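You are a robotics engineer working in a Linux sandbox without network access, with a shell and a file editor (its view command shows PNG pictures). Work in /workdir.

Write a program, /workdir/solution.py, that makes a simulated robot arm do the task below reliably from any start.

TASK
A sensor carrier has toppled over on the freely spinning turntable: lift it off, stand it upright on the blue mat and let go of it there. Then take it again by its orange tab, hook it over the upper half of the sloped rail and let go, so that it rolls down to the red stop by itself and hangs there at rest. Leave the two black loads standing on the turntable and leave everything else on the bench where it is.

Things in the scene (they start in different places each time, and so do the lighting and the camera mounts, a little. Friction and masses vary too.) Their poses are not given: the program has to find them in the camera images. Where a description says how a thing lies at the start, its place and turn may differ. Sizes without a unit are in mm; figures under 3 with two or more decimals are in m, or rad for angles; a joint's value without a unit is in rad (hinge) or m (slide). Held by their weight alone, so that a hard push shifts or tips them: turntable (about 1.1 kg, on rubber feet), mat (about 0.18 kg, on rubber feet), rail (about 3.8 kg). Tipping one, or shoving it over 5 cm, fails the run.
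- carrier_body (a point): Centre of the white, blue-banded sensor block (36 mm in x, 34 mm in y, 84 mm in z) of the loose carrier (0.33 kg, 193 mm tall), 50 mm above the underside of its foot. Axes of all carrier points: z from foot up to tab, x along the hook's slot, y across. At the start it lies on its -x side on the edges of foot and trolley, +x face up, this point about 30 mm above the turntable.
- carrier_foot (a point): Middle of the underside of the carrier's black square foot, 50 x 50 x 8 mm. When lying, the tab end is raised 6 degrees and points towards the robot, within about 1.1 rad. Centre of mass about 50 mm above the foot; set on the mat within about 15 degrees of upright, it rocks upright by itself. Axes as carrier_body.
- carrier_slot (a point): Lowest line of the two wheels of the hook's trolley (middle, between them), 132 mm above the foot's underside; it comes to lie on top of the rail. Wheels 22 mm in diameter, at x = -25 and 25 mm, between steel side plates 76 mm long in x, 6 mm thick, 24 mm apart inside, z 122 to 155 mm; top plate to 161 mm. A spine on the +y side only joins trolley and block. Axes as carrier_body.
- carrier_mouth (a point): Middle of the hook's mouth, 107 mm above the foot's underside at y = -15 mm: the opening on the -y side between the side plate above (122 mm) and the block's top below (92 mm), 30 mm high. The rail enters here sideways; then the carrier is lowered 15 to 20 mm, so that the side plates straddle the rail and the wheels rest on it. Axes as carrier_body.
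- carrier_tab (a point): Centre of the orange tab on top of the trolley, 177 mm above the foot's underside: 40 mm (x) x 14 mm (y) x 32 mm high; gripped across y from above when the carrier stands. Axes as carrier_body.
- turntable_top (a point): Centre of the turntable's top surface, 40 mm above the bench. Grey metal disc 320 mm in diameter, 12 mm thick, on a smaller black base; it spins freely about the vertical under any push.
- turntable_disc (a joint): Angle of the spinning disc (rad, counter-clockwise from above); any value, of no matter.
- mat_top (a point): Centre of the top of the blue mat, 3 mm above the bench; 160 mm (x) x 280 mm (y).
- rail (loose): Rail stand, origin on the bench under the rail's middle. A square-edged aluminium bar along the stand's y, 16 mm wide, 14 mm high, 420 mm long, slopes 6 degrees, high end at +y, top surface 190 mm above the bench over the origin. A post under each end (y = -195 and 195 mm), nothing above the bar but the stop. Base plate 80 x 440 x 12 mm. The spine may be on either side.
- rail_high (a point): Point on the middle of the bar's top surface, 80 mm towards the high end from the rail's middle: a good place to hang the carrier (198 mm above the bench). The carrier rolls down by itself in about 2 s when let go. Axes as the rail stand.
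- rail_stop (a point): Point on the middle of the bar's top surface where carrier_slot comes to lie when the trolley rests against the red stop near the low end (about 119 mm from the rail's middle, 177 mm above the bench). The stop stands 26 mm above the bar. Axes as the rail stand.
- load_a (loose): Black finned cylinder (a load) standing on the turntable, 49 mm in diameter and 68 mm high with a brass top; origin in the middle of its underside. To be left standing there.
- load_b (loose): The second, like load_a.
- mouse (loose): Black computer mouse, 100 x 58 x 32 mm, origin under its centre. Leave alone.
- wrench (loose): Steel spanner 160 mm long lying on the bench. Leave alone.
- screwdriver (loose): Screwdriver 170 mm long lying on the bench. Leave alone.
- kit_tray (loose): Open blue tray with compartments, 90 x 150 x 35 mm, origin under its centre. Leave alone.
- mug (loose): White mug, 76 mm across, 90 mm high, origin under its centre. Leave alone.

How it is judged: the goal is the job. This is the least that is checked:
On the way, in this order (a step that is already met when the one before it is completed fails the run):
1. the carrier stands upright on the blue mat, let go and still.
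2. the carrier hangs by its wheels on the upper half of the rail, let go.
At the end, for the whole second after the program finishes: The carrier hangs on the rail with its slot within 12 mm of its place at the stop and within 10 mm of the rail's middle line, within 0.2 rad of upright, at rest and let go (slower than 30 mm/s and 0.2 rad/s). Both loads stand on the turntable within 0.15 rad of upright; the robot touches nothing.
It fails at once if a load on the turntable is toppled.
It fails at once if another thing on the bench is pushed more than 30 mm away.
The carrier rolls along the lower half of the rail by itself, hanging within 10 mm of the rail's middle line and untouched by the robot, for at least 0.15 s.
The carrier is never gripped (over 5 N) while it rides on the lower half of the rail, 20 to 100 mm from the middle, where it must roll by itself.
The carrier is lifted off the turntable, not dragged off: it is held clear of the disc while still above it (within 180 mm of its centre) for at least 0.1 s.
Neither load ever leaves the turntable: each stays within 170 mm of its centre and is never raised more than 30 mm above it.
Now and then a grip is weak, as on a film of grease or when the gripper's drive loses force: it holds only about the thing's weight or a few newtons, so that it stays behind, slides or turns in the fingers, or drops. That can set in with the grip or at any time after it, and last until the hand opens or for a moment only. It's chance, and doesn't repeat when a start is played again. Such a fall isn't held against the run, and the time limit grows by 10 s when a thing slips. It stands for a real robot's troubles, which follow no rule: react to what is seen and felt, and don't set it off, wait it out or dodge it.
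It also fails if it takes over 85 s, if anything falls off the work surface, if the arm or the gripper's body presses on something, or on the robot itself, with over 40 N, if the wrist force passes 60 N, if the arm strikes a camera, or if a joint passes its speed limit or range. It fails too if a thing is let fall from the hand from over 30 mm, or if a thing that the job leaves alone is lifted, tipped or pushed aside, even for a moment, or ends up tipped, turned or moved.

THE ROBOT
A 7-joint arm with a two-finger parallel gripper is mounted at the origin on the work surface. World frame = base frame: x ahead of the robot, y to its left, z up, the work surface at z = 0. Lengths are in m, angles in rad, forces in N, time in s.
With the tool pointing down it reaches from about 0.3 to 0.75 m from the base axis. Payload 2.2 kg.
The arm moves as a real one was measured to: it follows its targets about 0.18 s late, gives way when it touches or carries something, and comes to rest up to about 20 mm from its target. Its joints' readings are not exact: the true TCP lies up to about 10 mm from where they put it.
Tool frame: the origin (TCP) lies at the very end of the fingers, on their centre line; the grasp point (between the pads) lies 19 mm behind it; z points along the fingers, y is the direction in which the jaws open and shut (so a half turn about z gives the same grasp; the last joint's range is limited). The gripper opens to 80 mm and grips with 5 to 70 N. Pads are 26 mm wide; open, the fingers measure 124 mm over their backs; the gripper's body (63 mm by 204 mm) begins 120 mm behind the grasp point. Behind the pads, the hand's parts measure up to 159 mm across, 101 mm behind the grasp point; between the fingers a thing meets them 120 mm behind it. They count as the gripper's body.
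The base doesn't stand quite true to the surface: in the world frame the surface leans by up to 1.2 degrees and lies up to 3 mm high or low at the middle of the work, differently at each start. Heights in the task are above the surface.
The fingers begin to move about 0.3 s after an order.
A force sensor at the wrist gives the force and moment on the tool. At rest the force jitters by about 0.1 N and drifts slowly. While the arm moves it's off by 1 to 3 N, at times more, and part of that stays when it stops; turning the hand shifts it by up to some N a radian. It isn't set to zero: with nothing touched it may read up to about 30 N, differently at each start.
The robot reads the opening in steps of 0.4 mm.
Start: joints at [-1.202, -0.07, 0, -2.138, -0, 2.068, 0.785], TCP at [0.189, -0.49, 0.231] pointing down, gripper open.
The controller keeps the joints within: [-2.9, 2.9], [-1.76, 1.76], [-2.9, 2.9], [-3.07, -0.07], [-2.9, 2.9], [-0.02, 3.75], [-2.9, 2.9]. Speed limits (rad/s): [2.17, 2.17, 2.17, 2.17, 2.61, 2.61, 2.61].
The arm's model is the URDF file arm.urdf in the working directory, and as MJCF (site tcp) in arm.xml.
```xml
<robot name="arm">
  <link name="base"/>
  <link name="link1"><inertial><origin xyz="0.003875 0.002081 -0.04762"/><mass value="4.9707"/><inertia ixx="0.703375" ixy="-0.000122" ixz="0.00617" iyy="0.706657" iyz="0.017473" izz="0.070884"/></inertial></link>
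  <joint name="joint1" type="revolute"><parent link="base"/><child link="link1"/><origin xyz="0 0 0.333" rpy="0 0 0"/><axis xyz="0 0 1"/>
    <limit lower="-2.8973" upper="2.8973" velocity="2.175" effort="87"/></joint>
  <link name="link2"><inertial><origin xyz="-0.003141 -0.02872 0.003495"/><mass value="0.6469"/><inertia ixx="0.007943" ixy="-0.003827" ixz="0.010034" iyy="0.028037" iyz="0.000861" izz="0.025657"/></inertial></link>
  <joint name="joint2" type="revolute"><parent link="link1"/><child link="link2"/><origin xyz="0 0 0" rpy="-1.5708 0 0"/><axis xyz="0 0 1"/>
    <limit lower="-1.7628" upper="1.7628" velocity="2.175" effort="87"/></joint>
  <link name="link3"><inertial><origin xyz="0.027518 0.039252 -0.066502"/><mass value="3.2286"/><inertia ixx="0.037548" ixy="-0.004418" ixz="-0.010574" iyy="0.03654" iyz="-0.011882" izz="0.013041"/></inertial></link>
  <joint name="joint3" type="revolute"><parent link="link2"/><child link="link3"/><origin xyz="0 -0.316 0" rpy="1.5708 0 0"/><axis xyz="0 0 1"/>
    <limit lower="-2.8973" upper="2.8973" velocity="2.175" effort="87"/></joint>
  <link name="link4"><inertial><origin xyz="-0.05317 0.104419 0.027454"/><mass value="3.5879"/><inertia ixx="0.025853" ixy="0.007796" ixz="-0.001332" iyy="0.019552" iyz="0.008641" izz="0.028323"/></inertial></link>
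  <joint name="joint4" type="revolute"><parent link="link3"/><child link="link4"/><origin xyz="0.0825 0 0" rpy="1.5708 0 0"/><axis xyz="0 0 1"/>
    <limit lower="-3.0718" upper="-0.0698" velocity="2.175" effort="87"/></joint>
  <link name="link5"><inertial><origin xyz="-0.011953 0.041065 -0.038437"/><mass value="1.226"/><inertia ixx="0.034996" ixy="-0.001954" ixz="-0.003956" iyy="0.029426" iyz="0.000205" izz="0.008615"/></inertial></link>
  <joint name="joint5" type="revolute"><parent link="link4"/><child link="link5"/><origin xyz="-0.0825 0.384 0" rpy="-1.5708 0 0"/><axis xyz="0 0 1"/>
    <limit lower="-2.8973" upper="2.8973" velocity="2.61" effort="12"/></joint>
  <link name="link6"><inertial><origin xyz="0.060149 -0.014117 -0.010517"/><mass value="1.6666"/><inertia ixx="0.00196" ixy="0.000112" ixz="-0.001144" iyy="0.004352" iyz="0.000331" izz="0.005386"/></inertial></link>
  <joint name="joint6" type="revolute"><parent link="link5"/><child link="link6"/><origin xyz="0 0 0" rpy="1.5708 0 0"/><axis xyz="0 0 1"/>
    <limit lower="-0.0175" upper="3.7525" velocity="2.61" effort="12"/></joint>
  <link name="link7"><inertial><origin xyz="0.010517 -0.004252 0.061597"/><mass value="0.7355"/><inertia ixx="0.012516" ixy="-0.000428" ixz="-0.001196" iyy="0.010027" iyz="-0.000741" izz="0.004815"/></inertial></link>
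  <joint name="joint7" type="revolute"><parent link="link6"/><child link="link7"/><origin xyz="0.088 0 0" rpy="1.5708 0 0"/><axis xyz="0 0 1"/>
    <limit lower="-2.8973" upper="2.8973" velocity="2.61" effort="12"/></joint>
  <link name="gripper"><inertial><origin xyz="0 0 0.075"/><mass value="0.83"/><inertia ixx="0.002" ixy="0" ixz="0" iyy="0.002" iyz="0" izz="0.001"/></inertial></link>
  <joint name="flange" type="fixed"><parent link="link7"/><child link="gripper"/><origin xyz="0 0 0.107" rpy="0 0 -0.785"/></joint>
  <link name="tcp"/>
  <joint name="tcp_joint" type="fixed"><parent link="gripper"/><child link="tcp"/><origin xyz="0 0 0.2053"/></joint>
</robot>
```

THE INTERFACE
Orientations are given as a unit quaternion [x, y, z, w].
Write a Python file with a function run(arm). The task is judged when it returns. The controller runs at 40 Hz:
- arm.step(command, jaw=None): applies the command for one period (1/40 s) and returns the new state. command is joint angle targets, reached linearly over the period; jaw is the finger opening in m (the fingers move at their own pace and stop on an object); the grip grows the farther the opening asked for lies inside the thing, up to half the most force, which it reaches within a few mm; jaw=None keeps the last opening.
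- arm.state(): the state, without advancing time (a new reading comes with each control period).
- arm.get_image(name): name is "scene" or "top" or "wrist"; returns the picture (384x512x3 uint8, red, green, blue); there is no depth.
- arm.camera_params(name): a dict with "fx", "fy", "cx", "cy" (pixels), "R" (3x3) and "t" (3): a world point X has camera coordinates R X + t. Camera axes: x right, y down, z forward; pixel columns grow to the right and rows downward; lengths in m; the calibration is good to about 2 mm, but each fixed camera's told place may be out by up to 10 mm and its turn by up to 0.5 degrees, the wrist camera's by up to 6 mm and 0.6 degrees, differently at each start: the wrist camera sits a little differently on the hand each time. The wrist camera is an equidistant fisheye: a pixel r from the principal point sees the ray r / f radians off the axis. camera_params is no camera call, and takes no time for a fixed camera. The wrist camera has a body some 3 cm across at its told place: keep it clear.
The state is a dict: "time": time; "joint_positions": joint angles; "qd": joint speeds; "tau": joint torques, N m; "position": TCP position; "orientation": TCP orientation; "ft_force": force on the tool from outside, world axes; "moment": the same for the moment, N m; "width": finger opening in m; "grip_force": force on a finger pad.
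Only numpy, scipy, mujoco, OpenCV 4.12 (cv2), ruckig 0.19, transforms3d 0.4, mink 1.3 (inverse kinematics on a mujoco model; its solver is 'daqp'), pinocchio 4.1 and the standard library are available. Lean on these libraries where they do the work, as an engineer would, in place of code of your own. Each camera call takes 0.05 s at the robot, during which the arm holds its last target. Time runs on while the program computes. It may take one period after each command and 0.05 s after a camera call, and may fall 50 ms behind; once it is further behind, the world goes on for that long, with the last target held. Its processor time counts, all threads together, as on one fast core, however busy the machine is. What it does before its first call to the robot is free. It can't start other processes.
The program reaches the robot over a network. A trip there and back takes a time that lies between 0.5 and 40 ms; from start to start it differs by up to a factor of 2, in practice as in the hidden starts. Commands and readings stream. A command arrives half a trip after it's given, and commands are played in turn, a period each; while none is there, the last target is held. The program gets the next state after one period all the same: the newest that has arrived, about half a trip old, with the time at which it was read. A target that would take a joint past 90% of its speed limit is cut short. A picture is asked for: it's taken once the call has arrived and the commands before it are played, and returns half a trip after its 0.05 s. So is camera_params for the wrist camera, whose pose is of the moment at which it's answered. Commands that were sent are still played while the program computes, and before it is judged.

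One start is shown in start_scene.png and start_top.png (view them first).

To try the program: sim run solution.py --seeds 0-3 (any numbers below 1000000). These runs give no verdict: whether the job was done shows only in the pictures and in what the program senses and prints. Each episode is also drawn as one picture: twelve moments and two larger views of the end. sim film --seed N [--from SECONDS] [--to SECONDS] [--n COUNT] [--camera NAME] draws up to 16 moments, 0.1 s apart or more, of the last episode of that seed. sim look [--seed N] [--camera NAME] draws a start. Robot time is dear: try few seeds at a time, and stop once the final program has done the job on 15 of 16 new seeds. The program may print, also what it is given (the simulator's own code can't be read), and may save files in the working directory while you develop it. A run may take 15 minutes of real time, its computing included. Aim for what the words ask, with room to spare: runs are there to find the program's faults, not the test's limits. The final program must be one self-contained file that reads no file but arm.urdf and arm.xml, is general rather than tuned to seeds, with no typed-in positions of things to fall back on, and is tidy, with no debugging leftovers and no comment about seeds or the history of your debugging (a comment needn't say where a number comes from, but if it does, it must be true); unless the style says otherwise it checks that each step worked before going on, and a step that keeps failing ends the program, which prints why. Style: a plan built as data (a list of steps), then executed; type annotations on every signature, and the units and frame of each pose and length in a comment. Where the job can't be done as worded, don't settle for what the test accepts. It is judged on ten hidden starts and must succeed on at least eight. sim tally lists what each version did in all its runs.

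View /workdir/start_scene.png

View /workdir/start_top.png

```bash
cd /workdir; ls -la; cat arm.xml; sim --help; nproc; which python python3
```

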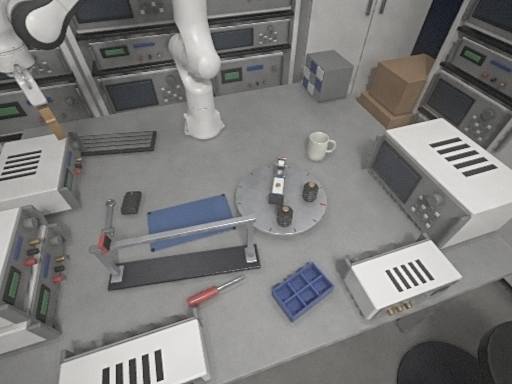

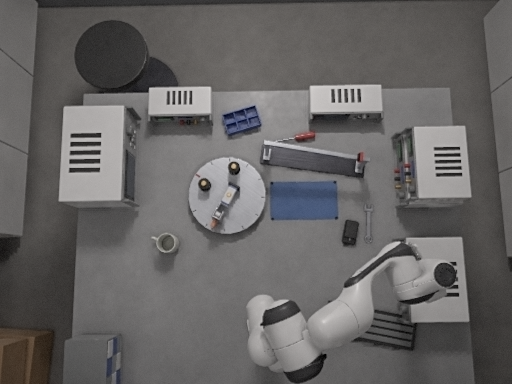

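```text
total 544
drwxr-xr-x  3 agent agent   4096 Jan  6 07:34 .
drwxr-xr-x 23 root  root    4096 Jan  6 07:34 ..
-rw-r--r--  1 agent agent   3568 Jan  1  1970 arm.urdf
-rw-r--r--  1 agent agent   2540 Jan  1  1970 arm.xml
drwxr-xr-x  2 agent agent   4096 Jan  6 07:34 pics
-rw-r--r--  1 agent agent 289227 Jan  1  1970 start_scene.png
-rw-r--r--  1 agent agent 245732 Jan  1  1970 start_top.png
<mujoco model="arm">
  <compiler angle="radian" eulerseq="XYZ"/>
  <worldbody>
    <body name="link1" pos="0 0 0.333" euler="0 0 0">
      <joint name="joint1" axis="0 0 1" range="-2.8973 2.8973" armature="0.0347"/>
      <inertial pos="0.003875 0.002081 -0.04762" mass="4.9707" fullinertia="0.703375 0.706657 0.070884 -0.000122 0.00617 0.017473"/>
      <body name="link2" pos="0 0 0" euler="-1.5708 0 0">
        <joint name="joint2" axis="0 0 1" range="-1.7628 1.7628" armature="0.0878"/>
        <inertial pos="-0.003141 -0.02872 0.003495" mass="0.6469" fullinertia="0.007943 0.028037 0.025657 -0.003827 0.010034 0.000861"/>
        <body name="link3" pos="0 -0.316 0" euler="1.5708 0 0">
          <joint name="joint3" axis="0 0 1" range="-2.8973 2.8973" armature="0.0958"/>
          <inertial pos="0.027518 0.039252 -0.066502" mass="3.2286" fullinertia="0.037548 0.03654 0.013041 -0.004418 -0.010574 -0.011882"/>
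          <body name="link4" pos="0.0825 0 0" euler="1.5708 0 0">
            <joint name="joint4" axis="0 0 1" range="-3.0718 -0.0698" armature="0.032"/>
            <inertial pos="-0.05317 0.104419 0.027454" mass="3.5879" fullinertia="0.025853 0.019552 0.028323 0.007796 -0.001332 0.008641"/>
            <body name="link5" pos="-0.0825 0.384 0" euler="-1.5708 0 0">
              <joint name="joint5" axis="0 0 1" range="-2.8973 2.8973" armature="0.0621"/>
              <inertial pos="-0.011953 0.041065 -0.038437" mass="1.226" fullinertia="0.034996 0.029426 0.008615 -0.001954 -0.003956 0.000205"/>
              <body name="link6" pos="0 0 0" euler="1.5708 0 0">
                <joint name="joint6" axis="0 0 1" range="-0.0175 3.7525" armature="0.0664"/>
                <inertial pos="0.060149 -0.014117 -0.010517" mass="1.6666" fullinertia="0.00196 0.004352 0.005386 0.000112 -0.001144 0.000331"/>
                <body name="link7" pos="0.088 0 0" euler="1.5708 0 0">
                  <joint name="joint7" axis="0 0 1" range="-2.8973 2.8973" armature="0.021"/>
                  <inertial pos="0.010517 -0.004252 0.061597" mass="0.7355" fullinertia="0.012516 0.010027 0.004815 -0.000428 -0.001196 -0.000741"/>
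                  <body name="gripper" pos="0 0 0.107" euler="0 0 -0.785">
                    <inertial pos="0 0 0.075" mass="0.83" diaginertia="0.002 0.002 0.001"/>
                    <site name="tcp" pos="0 0 0.2053"/>
                  </body>
                </body>
              </body>
            </body>
          </body>
        </body>
      </body>
    </body>
  </worldbody>
</mujoco>usage: sim [-h] {run,look,film,tally} ...

positional arguments:
  {run,look,film,tally}

options:
  -h, --help            show this help message and exit
4
/bin/python
/bin/python3
```

```bash
cd /workdir; for c in run look film tally; do sim $c --help; done; ls pics; python -c "import matplotlib; print('mpl')"; python -c "import PIL; print('pil')"; python -V; for s in 0 1 2 3 4 5; do sim look --seed $s --camera top; done; sim look --seed 0 --camera wrist
```

```text
usage: sim run [-h] [--seeds SEEDS] [--film] program

positional arguments:
  program

options:
  -h, --help     show this help message and exit
  --seeds SEEDS
  --film
usage: sim look [-h] [--seed SEED] [--camera CAMERA]

options:
  -h, --help       show this help message and exit
  --seed SEED
  --camera CAMERA
usage: sim film [-h] [--seed SEED] [--from START] [--to STOP] [--n N]
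                [--camera CAMERA]

options:
  -h, --help       show this help message and exit
  --seed SEED
  --from START
  --to STOP
  --n N
  --camera CAMERA
usage: sim tally [-h] [program]

positional arguments:
  program

options:
  -h, --help  show this help message and exit
pil
Python 3.13.15
picture: /workdir/pics/look_1.png
picture: /workdir/pics/look_2.png
picture: /workdir/pics/look_3.png
picture: /workdir/pics/look_4.png
picture: /workdir/pics/look_5.png
picture: /workdir/pics/look_6.png
picture: /workdir/pics/look_7.png
Traceback (most recent call last):
  File "<string>", line 1, in <module>
    import matplotlib; print('mpl')
    ^^^^^^^^^^^^^^^^^
ModuleNotFoundError: No module named 'matplotlib'
```

```bash
cd /workdir; python -c "
import cv2,numpy as np
I=[cv2.imread(f'pics/look_{i}.png') for i in range(1,8)]
print([i.shape for i in I])
cv2.imwrite('m.png',np.vstack([np.hstack(I[:3]),np.hstack(I[3:6])]))"
```

View /workdir/m.png

View /workdir/pics/look_7.png

```text
[(384, 512, 3), (384, 512, 3), (384, 512, 3), (384, 512, 3), (384, 512, 3), (384, 512, 3), (384, 512, 3)]
```

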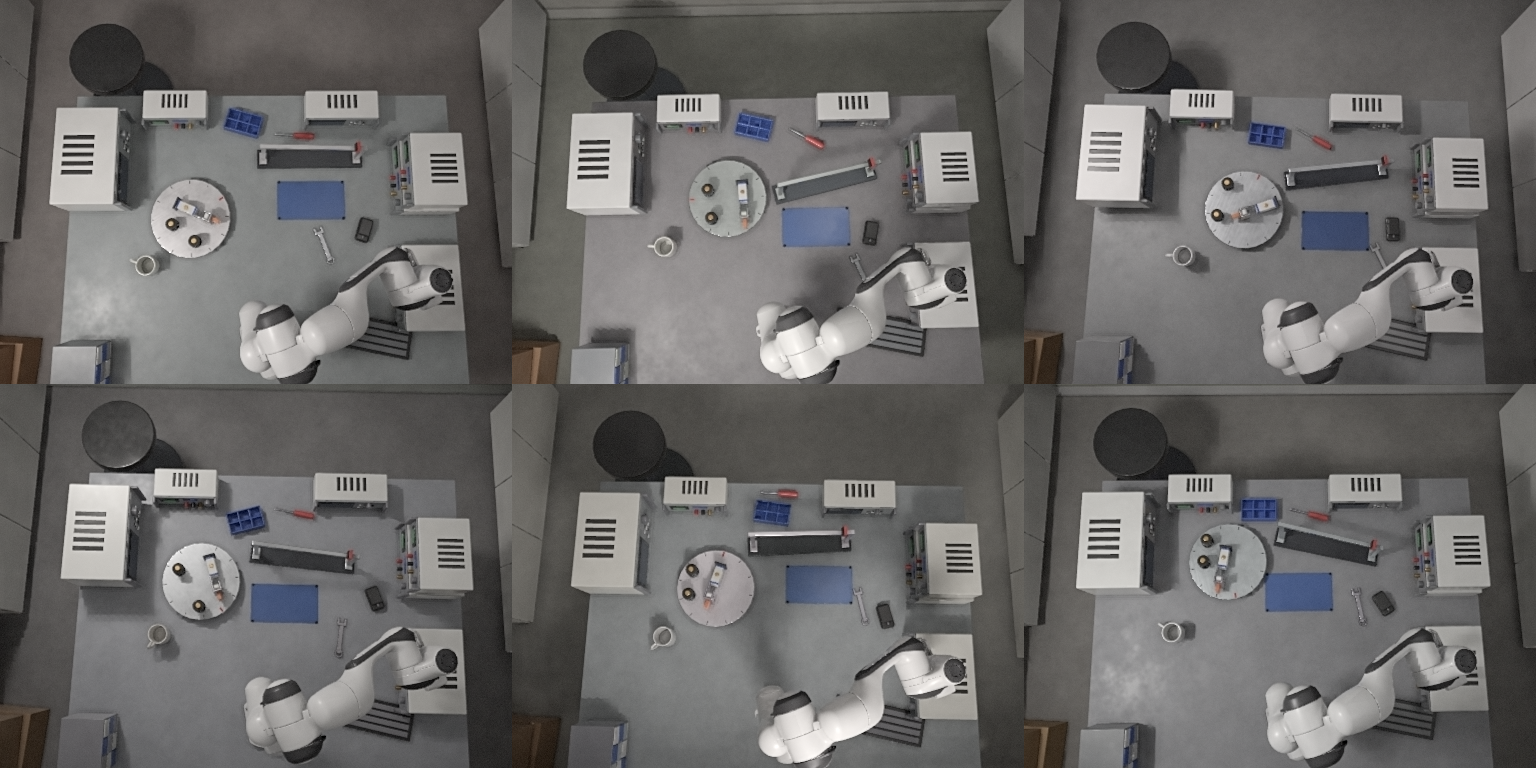

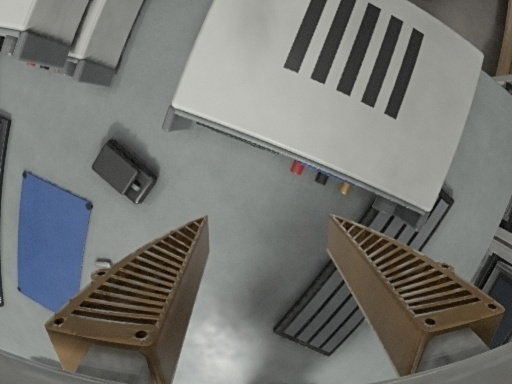

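```bash
mkdir -p /workdir/dev /workdir/data; cd /workdir; cat > dev/probe.py <<'E'
import numpy as np, mujoco, mink, pickle, time, cv2
from scipy.spatial.transform import Rotation as Rot
m=mujoco.MjModel.from_xml_path('arm.xml'); cfg=mink.Configuration(m)
task=mink.FrameTask('tcp','site',1.0,0.5,lm_damping=1e-3); post=mink.PostureTask(m,1e-3)
def ik(p,R,q):
    cfg.update(q); post.set_target(np.array([0,0,0,-2,0,2,.785]))
    task.set_target(mink.SE3.from_rotation_and_translation(mink.SO3.from_matrix(R),np.array(p,float)))
    for i in range(60):
        v=mink.solve_ik(cfg,[task,post],1.0,'daqp',1e-4); v*=min(1,.3/max(1e-9,abs(v).max())); cfg.integrate_inplace(v,1.0)
    return cfg.q.copy()
def run(arm):
    log=[];shots=[]
    s=arm.state(); q=np.array(s['joint_positions']); print(s)
    def shot(n):
        im=arm.get_image(n); c=arm.camera_params(n); shots.append((n,im,c,arm.state()))
    for n in ['top','scene','wrist']: shot(n); print(n,shots[-1][2])
    def go(p,R,T,jaw=None,hold=40):
        nonlocal q
        q1=ik(p,R,q); N=int(T*40)
        for i in range(N+hold):
            u=min(1,(i+1)/N); u=u**3*(10-15*u+6*u*u); c=q+(q1-q)*u
            s=arm.step(c,jaw); log.append((c,s))
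        q=q1; print(np.round(q,2),np.round((np.array(s['position'])-p)*1000,1),np.round(s['ft_force'],1),s['width'])
        shot('wrist')
    D=np.diag([1.,-1,-1])
    Rz=lambda a:Rot.from_euler('z',a).as_matrix(); Ry=lambda a:Rot.from_euler('y',a).as_matrix()
    go([.25,-.42,.36],Rz(-1)@D,1.2,hold=10)
    go([.45,-.12,.32],D,1.8)
    go([.60,-.08,.30],D,1.2,jaw=.04)
    go([.45,.25,.25],D,1.8,jaw=0.0)
    go([.45,.25,.16],D,1.0,jaw=.08)
    go([.42,.25,.16],Ry(-.7)@D,1.5,jaw=.06)
    go([.45,.25,.18],Rz(1.2)@D,1.8,jaw=.02)
    shot('top');shot('scene')
    pickle.dump((log,shots),open(f'data/probe_{int(time.time()*1000)%10**8}.pkl','wb'))
E
sim run dev/probe.py --seeds 0; ls data
```

```text
seed 0: ran (18.57 s)
  peaks (forces smoothed over 0.04 s; joint_speed as a share of its limit): {'wrist_N': 1.27, 'joint_speed': 0.72}
  printed:
    {'time': 0.0, 'joint_positions': array([-1.20202506e+00, -7.03425994e-02,  4.78647179e-05, -2.14149509e+00,
           -2.66416928e-07,  2.06786949e+00,  7.85047158e-01]), 'qd': array([-0.00178495, -0.00052136, -0.00115487, -0.00024584,  0.00070676,
            0.00232681,  0.00050181]), 'tau': array([-1.27216668e-01, -2.76322314e+01, -1.79046582e-01,  2.32277653e+01,
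            5.72003165e-01,  2.55415038e+00,  2.42420391e-02]), 'position': array([ 0.18875211, -0.48835718,  0.22959684]), 'orientation': array([ 0.82476256, -0.56547681, -0.00135491, -0.00092668]), 'ft_force': array([  8.95437612,  17.41219697, -29.17830743]), 'moment': array([ 0.54512571, -0.0075719 ,  0.15956409]), 'grip_force': 0.0, 'width': 0.080608}
    top {'fx': 479.2127108477204, 'fy': 479.2127108477204, 'cx': 255.7446375911083, 'cy': 186.25476264868513, 'R': array([[-0.01014287, -0.99988613, -0.01117398],
           [-0.98262832,  0.01203739, -0.18519364],
           [ 0.18530706,  0.00910148, -0.98263852]]), 't': array([0.03368696, 0.56722794, 1.8996851 ])}
    scene {'fx': 280.2044898642496, 'fy': 280.2044898642496, 'cx': 253.15387891647538, 'cy': 192.72111633658352, 'R': array([[ 0.28532895,  0.95828236,  0.01680225],
           [ 0.7231984 , -0.20376215, -0.65989777],
           [-0.62894472,  0.2004393 , -0.75116751]]), 't': array([-0.19496398, -0.29065623,  1.30788596])}
    wrist {'fx': 297.3186396354542, 'fy': 297.3186396354542, 'cx': 251.84355723316924, 'cy': 191.95538838193573, 'R': array([[-9.32604387e-01, -3.60900122e-01,  3.98505169e-04],
           [-3.50641445e-01,  9.06355170e-01,  2.35734772e-01],
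           [-8.54378955e-02,  2.19707551e-01, -9.71817348e-01]]), 't': array([0.0088449 , 0.47841214, 0.54323676])}
    [-0.83 -0.23 -0.18 -1.98 -0.04  1.75  0.79] [ 4.2  1.  -6.8] [  8.4  17.8 -29.5] 0.080608
    [-0.29 -0.3   0.02 -2.15  0.01  1.85  0.52] [ 0.9 -3.1 -4.3] [  6.8  16.9 -29.5] 0.080608
    [-0.16  0.14  0.03 -1.7  -0.    1.84  0.66] [-3.1 -1.9 -7.1] [  7.   16.9 -29.4] 0.040128
    [ 0.17 -0.12  0.32 -2.14  0.04  2.02  1.26] [ 2.5 -1.4 -5.5] [  7.   16.5 -29. ] 0.000352
    [ 0.21 -0.02  0.3  -2.27  0.01  2.25  1.29] [-3.7  1.  -3.9] [  6.7  16.6 -29.1] 0.079904
    [-0.28 -0.55  1.   -2.9  -0.35  3.11  1.91] [-3.9  2.2 -6.6] [  7.2  16.8 -30.1] 0.05984
    [ 0.5  -0.05  0.   -2.25  0.    2.2   0.09] [-0.8 -3.3 -6. ] [  7.   14.7 -29.2] 0.020064
seed 0 drawn, picture: /workdir/pics/film_1_0.png
1 run
probe_20941570.pkl
```

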